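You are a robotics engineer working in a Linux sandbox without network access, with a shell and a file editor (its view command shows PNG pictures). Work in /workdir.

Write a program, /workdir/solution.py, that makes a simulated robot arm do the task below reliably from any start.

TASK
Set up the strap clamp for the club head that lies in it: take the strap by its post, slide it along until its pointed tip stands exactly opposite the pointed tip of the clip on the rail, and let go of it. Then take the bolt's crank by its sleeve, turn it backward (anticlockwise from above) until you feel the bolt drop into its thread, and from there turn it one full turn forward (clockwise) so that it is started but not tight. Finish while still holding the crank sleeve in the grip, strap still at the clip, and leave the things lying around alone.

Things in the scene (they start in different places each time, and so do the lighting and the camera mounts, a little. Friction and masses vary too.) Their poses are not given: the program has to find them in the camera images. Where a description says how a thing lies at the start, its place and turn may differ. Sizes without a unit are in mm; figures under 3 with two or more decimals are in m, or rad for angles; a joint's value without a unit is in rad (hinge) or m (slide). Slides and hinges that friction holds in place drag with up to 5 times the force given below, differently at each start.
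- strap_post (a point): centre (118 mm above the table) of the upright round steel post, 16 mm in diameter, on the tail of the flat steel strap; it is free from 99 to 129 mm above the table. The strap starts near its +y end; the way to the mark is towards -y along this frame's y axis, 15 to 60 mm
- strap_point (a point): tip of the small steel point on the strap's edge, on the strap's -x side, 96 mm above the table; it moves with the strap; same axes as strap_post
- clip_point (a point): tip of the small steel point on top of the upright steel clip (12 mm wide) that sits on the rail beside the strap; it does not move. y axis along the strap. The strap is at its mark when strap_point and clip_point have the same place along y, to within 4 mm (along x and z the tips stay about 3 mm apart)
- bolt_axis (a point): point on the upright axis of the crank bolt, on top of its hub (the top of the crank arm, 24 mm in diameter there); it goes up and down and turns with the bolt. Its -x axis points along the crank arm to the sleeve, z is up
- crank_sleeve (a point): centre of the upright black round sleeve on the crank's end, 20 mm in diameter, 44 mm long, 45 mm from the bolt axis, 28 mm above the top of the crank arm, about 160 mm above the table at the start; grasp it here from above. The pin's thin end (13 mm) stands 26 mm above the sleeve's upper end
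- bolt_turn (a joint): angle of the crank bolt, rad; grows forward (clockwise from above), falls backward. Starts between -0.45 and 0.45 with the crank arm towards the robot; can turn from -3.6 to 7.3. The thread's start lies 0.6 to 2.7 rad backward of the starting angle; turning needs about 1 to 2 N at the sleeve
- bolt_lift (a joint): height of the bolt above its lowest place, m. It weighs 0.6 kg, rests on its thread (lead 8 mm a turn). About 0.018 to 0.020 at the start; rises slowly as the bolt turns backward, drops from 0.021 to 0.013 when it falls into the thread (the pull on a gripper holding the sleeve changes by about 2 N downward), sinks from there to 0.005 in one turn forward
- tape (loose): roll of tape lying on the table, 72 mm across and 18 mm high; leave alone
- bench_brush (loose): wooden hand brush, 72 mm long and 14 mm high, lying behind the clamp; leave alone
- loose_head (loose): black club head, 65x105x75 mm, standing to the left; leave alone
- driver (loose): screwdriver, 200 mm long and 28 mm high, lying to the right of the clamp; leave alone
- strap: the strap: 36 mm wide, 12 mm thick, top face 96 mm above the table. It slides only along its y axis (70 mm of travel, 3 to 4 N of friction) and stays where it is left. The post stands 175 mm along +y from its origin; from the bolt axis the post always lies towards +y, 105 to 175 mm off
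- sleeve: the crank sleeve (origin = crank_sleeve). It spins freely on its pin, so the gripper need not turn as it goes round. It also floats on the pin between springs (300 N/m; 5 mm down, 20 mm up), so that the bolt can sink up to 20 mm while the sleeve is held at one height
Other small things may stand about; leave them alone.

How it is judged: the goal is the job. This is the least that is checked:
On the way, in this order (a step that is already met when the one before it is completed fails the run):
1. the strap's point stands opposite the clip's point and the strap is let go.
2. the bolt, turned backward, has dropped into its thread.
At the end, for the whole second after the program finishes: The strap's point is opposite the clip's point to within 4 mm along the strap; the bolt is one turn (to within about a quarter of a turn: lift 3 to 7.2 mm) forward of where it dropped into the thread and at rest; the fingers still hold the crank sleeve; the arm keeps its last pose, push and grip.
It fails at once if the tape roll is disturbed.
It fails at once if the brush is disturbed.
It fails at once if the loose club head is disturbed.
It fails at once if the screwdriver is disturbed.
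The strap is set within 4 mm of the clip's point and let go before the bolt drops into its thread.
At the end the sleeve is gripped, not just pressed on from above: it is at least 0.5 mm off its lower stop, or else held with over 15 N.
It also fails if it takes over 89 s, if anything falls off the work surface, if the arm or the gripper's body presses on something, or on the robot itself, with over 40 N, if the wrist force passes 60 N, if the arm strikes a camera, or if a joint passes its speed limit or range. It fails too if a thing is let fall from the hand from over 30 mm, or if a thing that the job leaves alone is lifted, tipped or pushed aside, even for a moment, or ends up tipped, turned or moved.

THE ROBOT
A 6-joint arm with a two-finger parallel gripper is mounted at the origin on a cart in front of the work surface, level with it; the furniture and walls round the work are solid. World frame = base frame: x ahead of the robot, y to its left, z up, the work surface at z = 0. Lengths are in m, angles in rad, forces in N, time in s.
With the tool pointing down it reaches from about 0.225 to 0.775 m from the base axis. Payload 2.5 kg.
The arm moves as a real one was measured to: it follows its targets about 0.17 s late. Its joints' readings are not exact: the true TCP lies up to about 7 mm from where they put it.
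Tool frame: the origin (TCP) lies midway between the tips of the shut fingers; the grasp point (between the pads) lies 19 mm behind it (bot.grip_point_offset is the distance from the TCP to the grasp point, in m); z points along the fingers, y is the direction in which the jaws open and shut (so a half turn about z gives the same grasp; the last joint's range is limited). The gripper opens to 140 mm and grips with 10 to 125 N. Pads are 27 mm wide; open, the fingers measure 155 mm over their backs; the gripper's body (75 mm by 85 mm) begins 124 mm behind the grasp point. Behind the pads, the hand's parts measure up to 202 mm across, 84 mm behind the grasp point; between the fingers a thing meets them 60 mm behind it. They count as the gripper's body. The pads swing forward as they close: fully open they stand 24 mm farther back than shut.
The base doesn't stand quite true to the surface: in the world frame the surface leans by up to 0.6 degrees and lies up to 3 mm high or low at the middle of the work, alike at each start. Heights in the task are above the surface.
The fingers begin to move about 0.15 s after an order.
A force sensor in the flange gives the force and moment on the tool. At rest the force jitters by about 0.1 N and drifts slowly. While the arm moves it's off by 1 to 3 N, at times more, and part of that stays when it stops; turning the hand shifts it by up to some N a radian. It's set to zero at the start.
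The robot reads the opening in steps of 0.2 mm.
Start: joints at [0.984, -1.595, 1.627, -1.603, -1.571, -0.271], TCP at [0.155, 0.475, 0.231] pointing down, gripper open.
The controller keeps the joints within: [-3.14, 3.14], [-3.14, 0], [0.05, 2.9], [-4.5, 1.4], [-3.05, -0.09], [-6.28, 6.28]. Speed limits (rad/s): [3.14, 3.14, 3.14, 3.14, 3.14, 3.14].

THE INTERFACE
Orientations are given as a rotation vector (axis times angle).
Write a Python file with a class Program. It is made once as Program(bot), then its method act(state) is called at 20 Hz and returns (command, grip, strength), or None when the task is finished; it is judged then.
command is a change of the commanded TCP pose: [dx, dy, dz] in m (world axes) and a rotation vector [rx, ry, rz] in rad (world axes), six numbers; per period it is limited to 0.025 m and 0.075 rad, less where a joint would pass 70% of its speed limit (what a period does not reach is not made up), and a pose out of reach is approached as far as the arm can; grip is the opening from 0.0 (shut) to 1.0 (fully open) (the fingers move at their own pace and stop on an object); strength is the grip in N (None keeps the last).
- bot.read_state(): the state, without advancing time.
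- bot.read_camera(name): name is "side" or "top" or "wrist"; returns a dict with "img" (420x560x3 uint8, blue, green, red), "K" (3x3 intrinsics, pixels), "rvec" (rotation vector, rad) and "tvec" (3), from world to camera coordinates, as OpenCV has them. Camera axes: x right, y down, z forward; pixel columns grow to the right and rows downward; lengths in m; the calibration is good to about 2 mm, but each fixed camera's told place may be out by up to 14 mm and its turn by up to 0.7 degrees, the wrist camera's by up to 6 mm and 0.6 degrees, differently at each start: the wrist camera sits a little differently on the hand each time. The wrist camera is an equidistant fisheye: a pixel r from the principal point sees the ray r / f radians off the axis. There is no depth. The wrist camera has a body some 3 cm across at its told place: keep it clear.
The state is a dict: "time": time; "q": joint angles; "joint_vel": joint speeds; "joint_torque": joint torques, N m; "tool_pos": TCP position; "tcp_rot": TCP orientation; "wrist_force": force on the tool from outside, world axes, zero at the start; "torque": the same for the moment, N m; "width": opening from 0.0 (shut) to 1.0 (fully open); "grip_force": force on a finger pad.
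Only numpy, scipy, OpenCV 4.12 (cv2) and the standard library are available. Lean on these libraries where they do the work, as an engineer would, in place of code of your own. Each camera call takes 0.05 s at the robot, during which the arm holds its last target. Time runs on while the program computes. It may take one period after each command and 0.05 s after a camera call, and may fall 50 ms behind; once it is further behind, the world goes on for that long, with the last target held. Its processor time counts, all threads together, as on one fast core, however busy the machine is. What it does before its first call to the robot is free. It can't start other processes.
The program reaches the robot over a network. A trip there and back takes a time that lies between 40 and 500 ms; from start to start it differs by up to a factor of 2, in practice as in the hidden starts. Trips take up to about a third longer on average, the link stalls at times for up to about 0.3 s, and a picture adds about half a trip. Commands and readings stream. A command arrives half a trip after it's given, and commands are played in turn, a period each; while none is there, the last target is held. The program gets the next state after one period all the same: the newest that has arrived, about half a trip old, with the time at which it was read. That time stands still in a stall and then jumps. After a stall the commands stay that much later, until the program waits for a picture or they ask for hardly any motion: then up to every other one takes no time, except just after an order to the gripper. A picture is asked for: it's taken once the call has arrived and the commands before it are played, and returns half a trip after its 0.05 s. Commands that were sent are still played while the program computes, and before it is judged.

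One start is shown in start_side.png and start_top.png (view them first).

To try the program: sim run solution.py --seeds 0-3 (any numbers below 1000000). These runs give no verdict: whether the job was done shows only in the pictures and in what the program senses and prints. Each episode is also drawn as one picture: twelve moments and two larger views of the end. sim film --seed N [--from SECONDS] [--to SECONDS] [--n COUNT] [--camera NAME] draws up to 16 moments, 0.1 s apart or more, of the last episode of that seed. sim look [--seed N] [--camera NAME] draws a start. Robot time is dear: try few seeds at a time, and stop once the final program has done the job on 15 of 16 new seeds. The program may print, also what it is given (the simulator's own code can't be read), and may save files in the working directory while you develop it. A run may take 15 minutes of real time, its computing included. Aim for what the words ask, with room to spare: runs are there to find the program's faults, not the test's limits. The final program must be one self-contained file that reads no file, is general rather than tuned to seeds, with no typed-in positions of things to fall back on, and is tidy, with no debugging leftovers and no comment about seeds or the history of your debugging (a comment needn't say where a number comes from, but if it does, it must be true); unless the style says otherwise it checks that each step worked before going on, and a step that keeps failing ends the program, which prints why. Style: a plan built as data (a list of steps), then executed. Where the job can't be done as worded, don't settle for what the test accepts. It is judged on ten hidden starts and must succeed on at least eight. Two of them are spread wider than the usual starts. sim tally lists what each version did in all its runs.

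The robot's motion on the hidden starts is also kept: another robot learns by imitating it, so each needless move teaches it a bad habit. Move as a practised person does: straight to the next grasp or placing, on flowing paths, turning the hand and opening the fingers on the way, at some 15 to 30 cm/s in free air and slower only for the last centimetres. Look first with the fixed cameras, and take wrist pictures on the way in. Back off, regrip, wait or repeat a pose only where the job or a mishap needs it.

View /workdir/start_side.png

View /workdir/start_top.png

```bash
cd /workdir; ls -la; sim --help; sim run --help; sim look --help; sim film --help; nproc; python3 -c "import cv2,scipy,numpy;print(cv2.__version__,scipy.__version__,numpy.__version__)"
```

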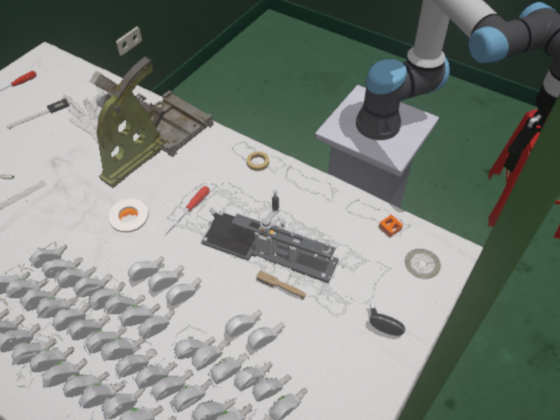

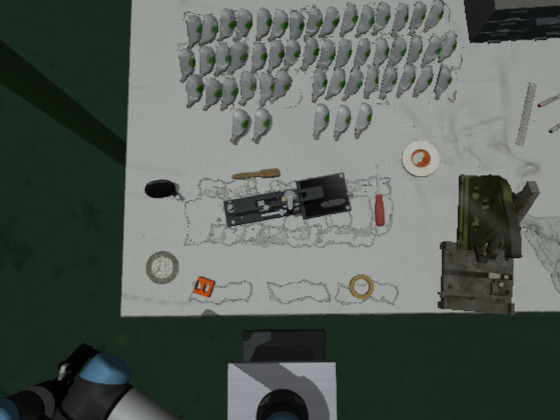

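```text
total 572
drwxr-xr-x  3 agent agent   4096 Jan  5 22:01 .
drwxr-xr-x 23 root  root    4096 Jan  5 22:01 ..
drwxr-xr-x  2 agent agent   4096 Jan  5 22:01 pics
-rw-r--r--  1 agent agent 282776 Jan  1  1970 start_side.png
-rw-r--r--  1 agent agent 284642 Jan  1  1970 start_top.png
usage: sim [-h] {run,look,film,tally} ...

positional arguments:
  {run,look,film,tally}

options:
  -h, --help            show this help message and exit
usage: sim run [-h] [--seeds SEEDS] [--film] program

positional arguments:
  program

options:
  -h, --help     show this help message and exit
  --seeds SEEDS
  --film
usage: sim look [-h] [--seed SEED] [--camera CAMERA]

options:
  -h, --help       show this help message and exit
  --seed SEED
  --camera CAMERA
usage: sim film [-h] [--seed SEED] [--from START] [--to STOP] [--n N]
                [--camera CAMERA]

options:
  -h, --help       show this help message and exit
  --seed SEED
  --from START
  --to STOP
  --n N
  --camera CAMERA
4
4.12.0 1.16.1 2.3.5
```

```bash
cd /workdir; sim look --seed 0; sim look --seed 1 --camera wrist; sim look --seed 1 --camera top; ls pics; python3 -c "
import cv2
a=cv2.imread('start_top.png')[150:250,210:360];b=cv2.imread('start_side.png')[185:285,195:345]
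import numpy as np
cv2.imwrite('z.png',np.vstack([cv2.resize(x,None,fx=7,fy=7,interpolation=cv2.INTER_CUBIC) for x in (a,b)]))"
```

View /workdir/z.png

```text
picture: /workdir/pics/look_1.png
picture: /workdir/pics/look_2.png
picture: /workdir/pics/look_3.png
look_1.png
look_2.png
look_3.png
```

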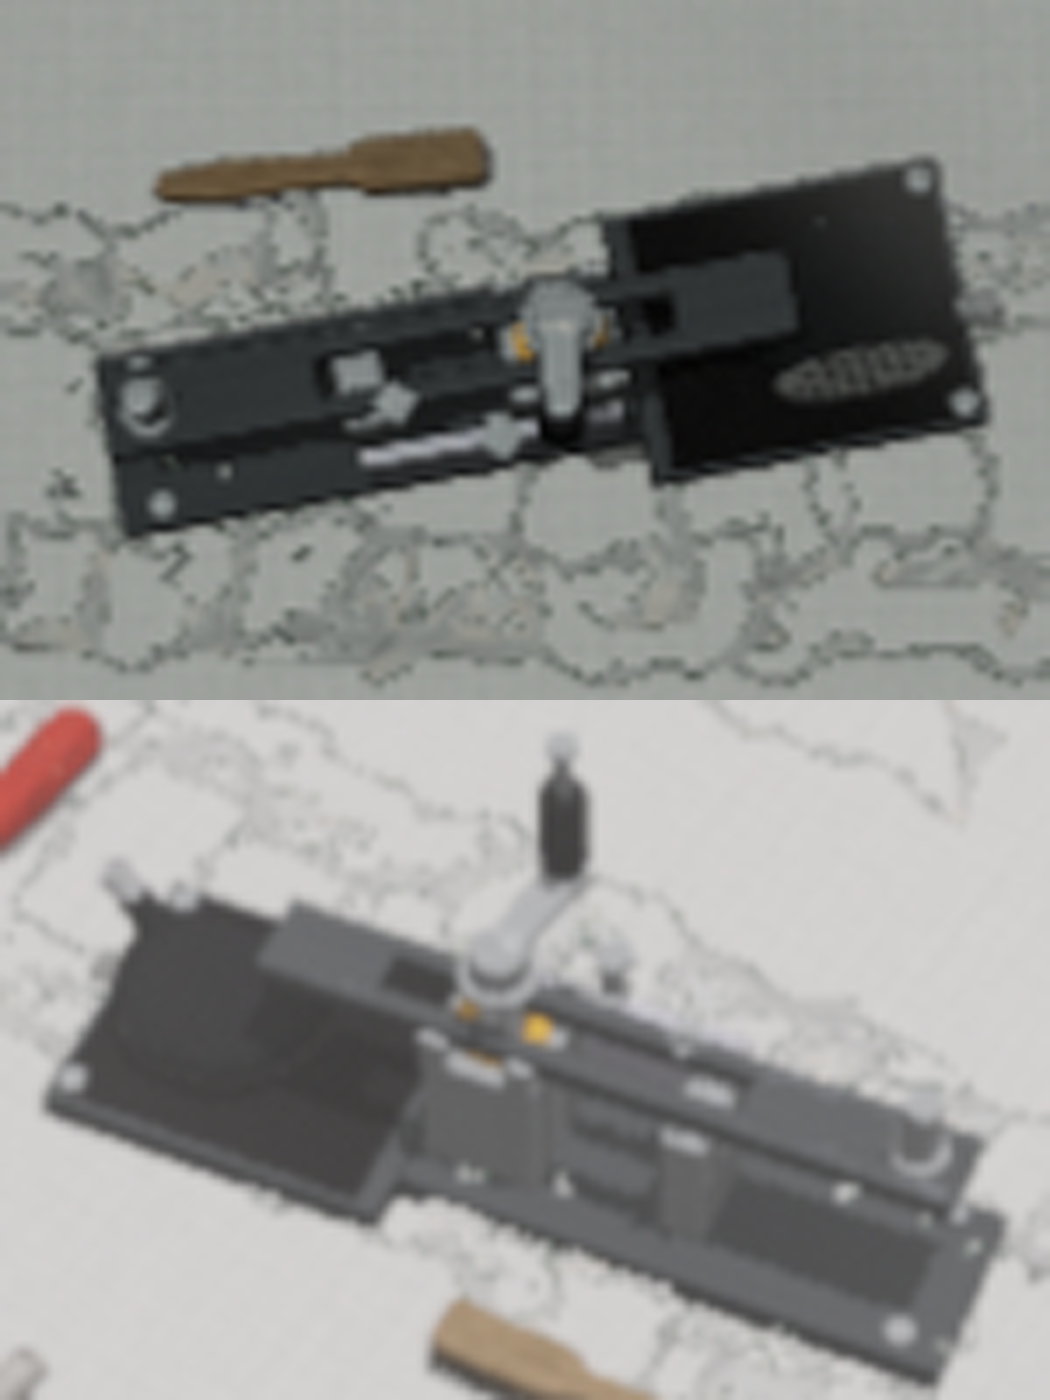

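View /workdir/pics/look_1.png

View /workdir/pics/look_2.png

View /workdir/pics/look_3.png

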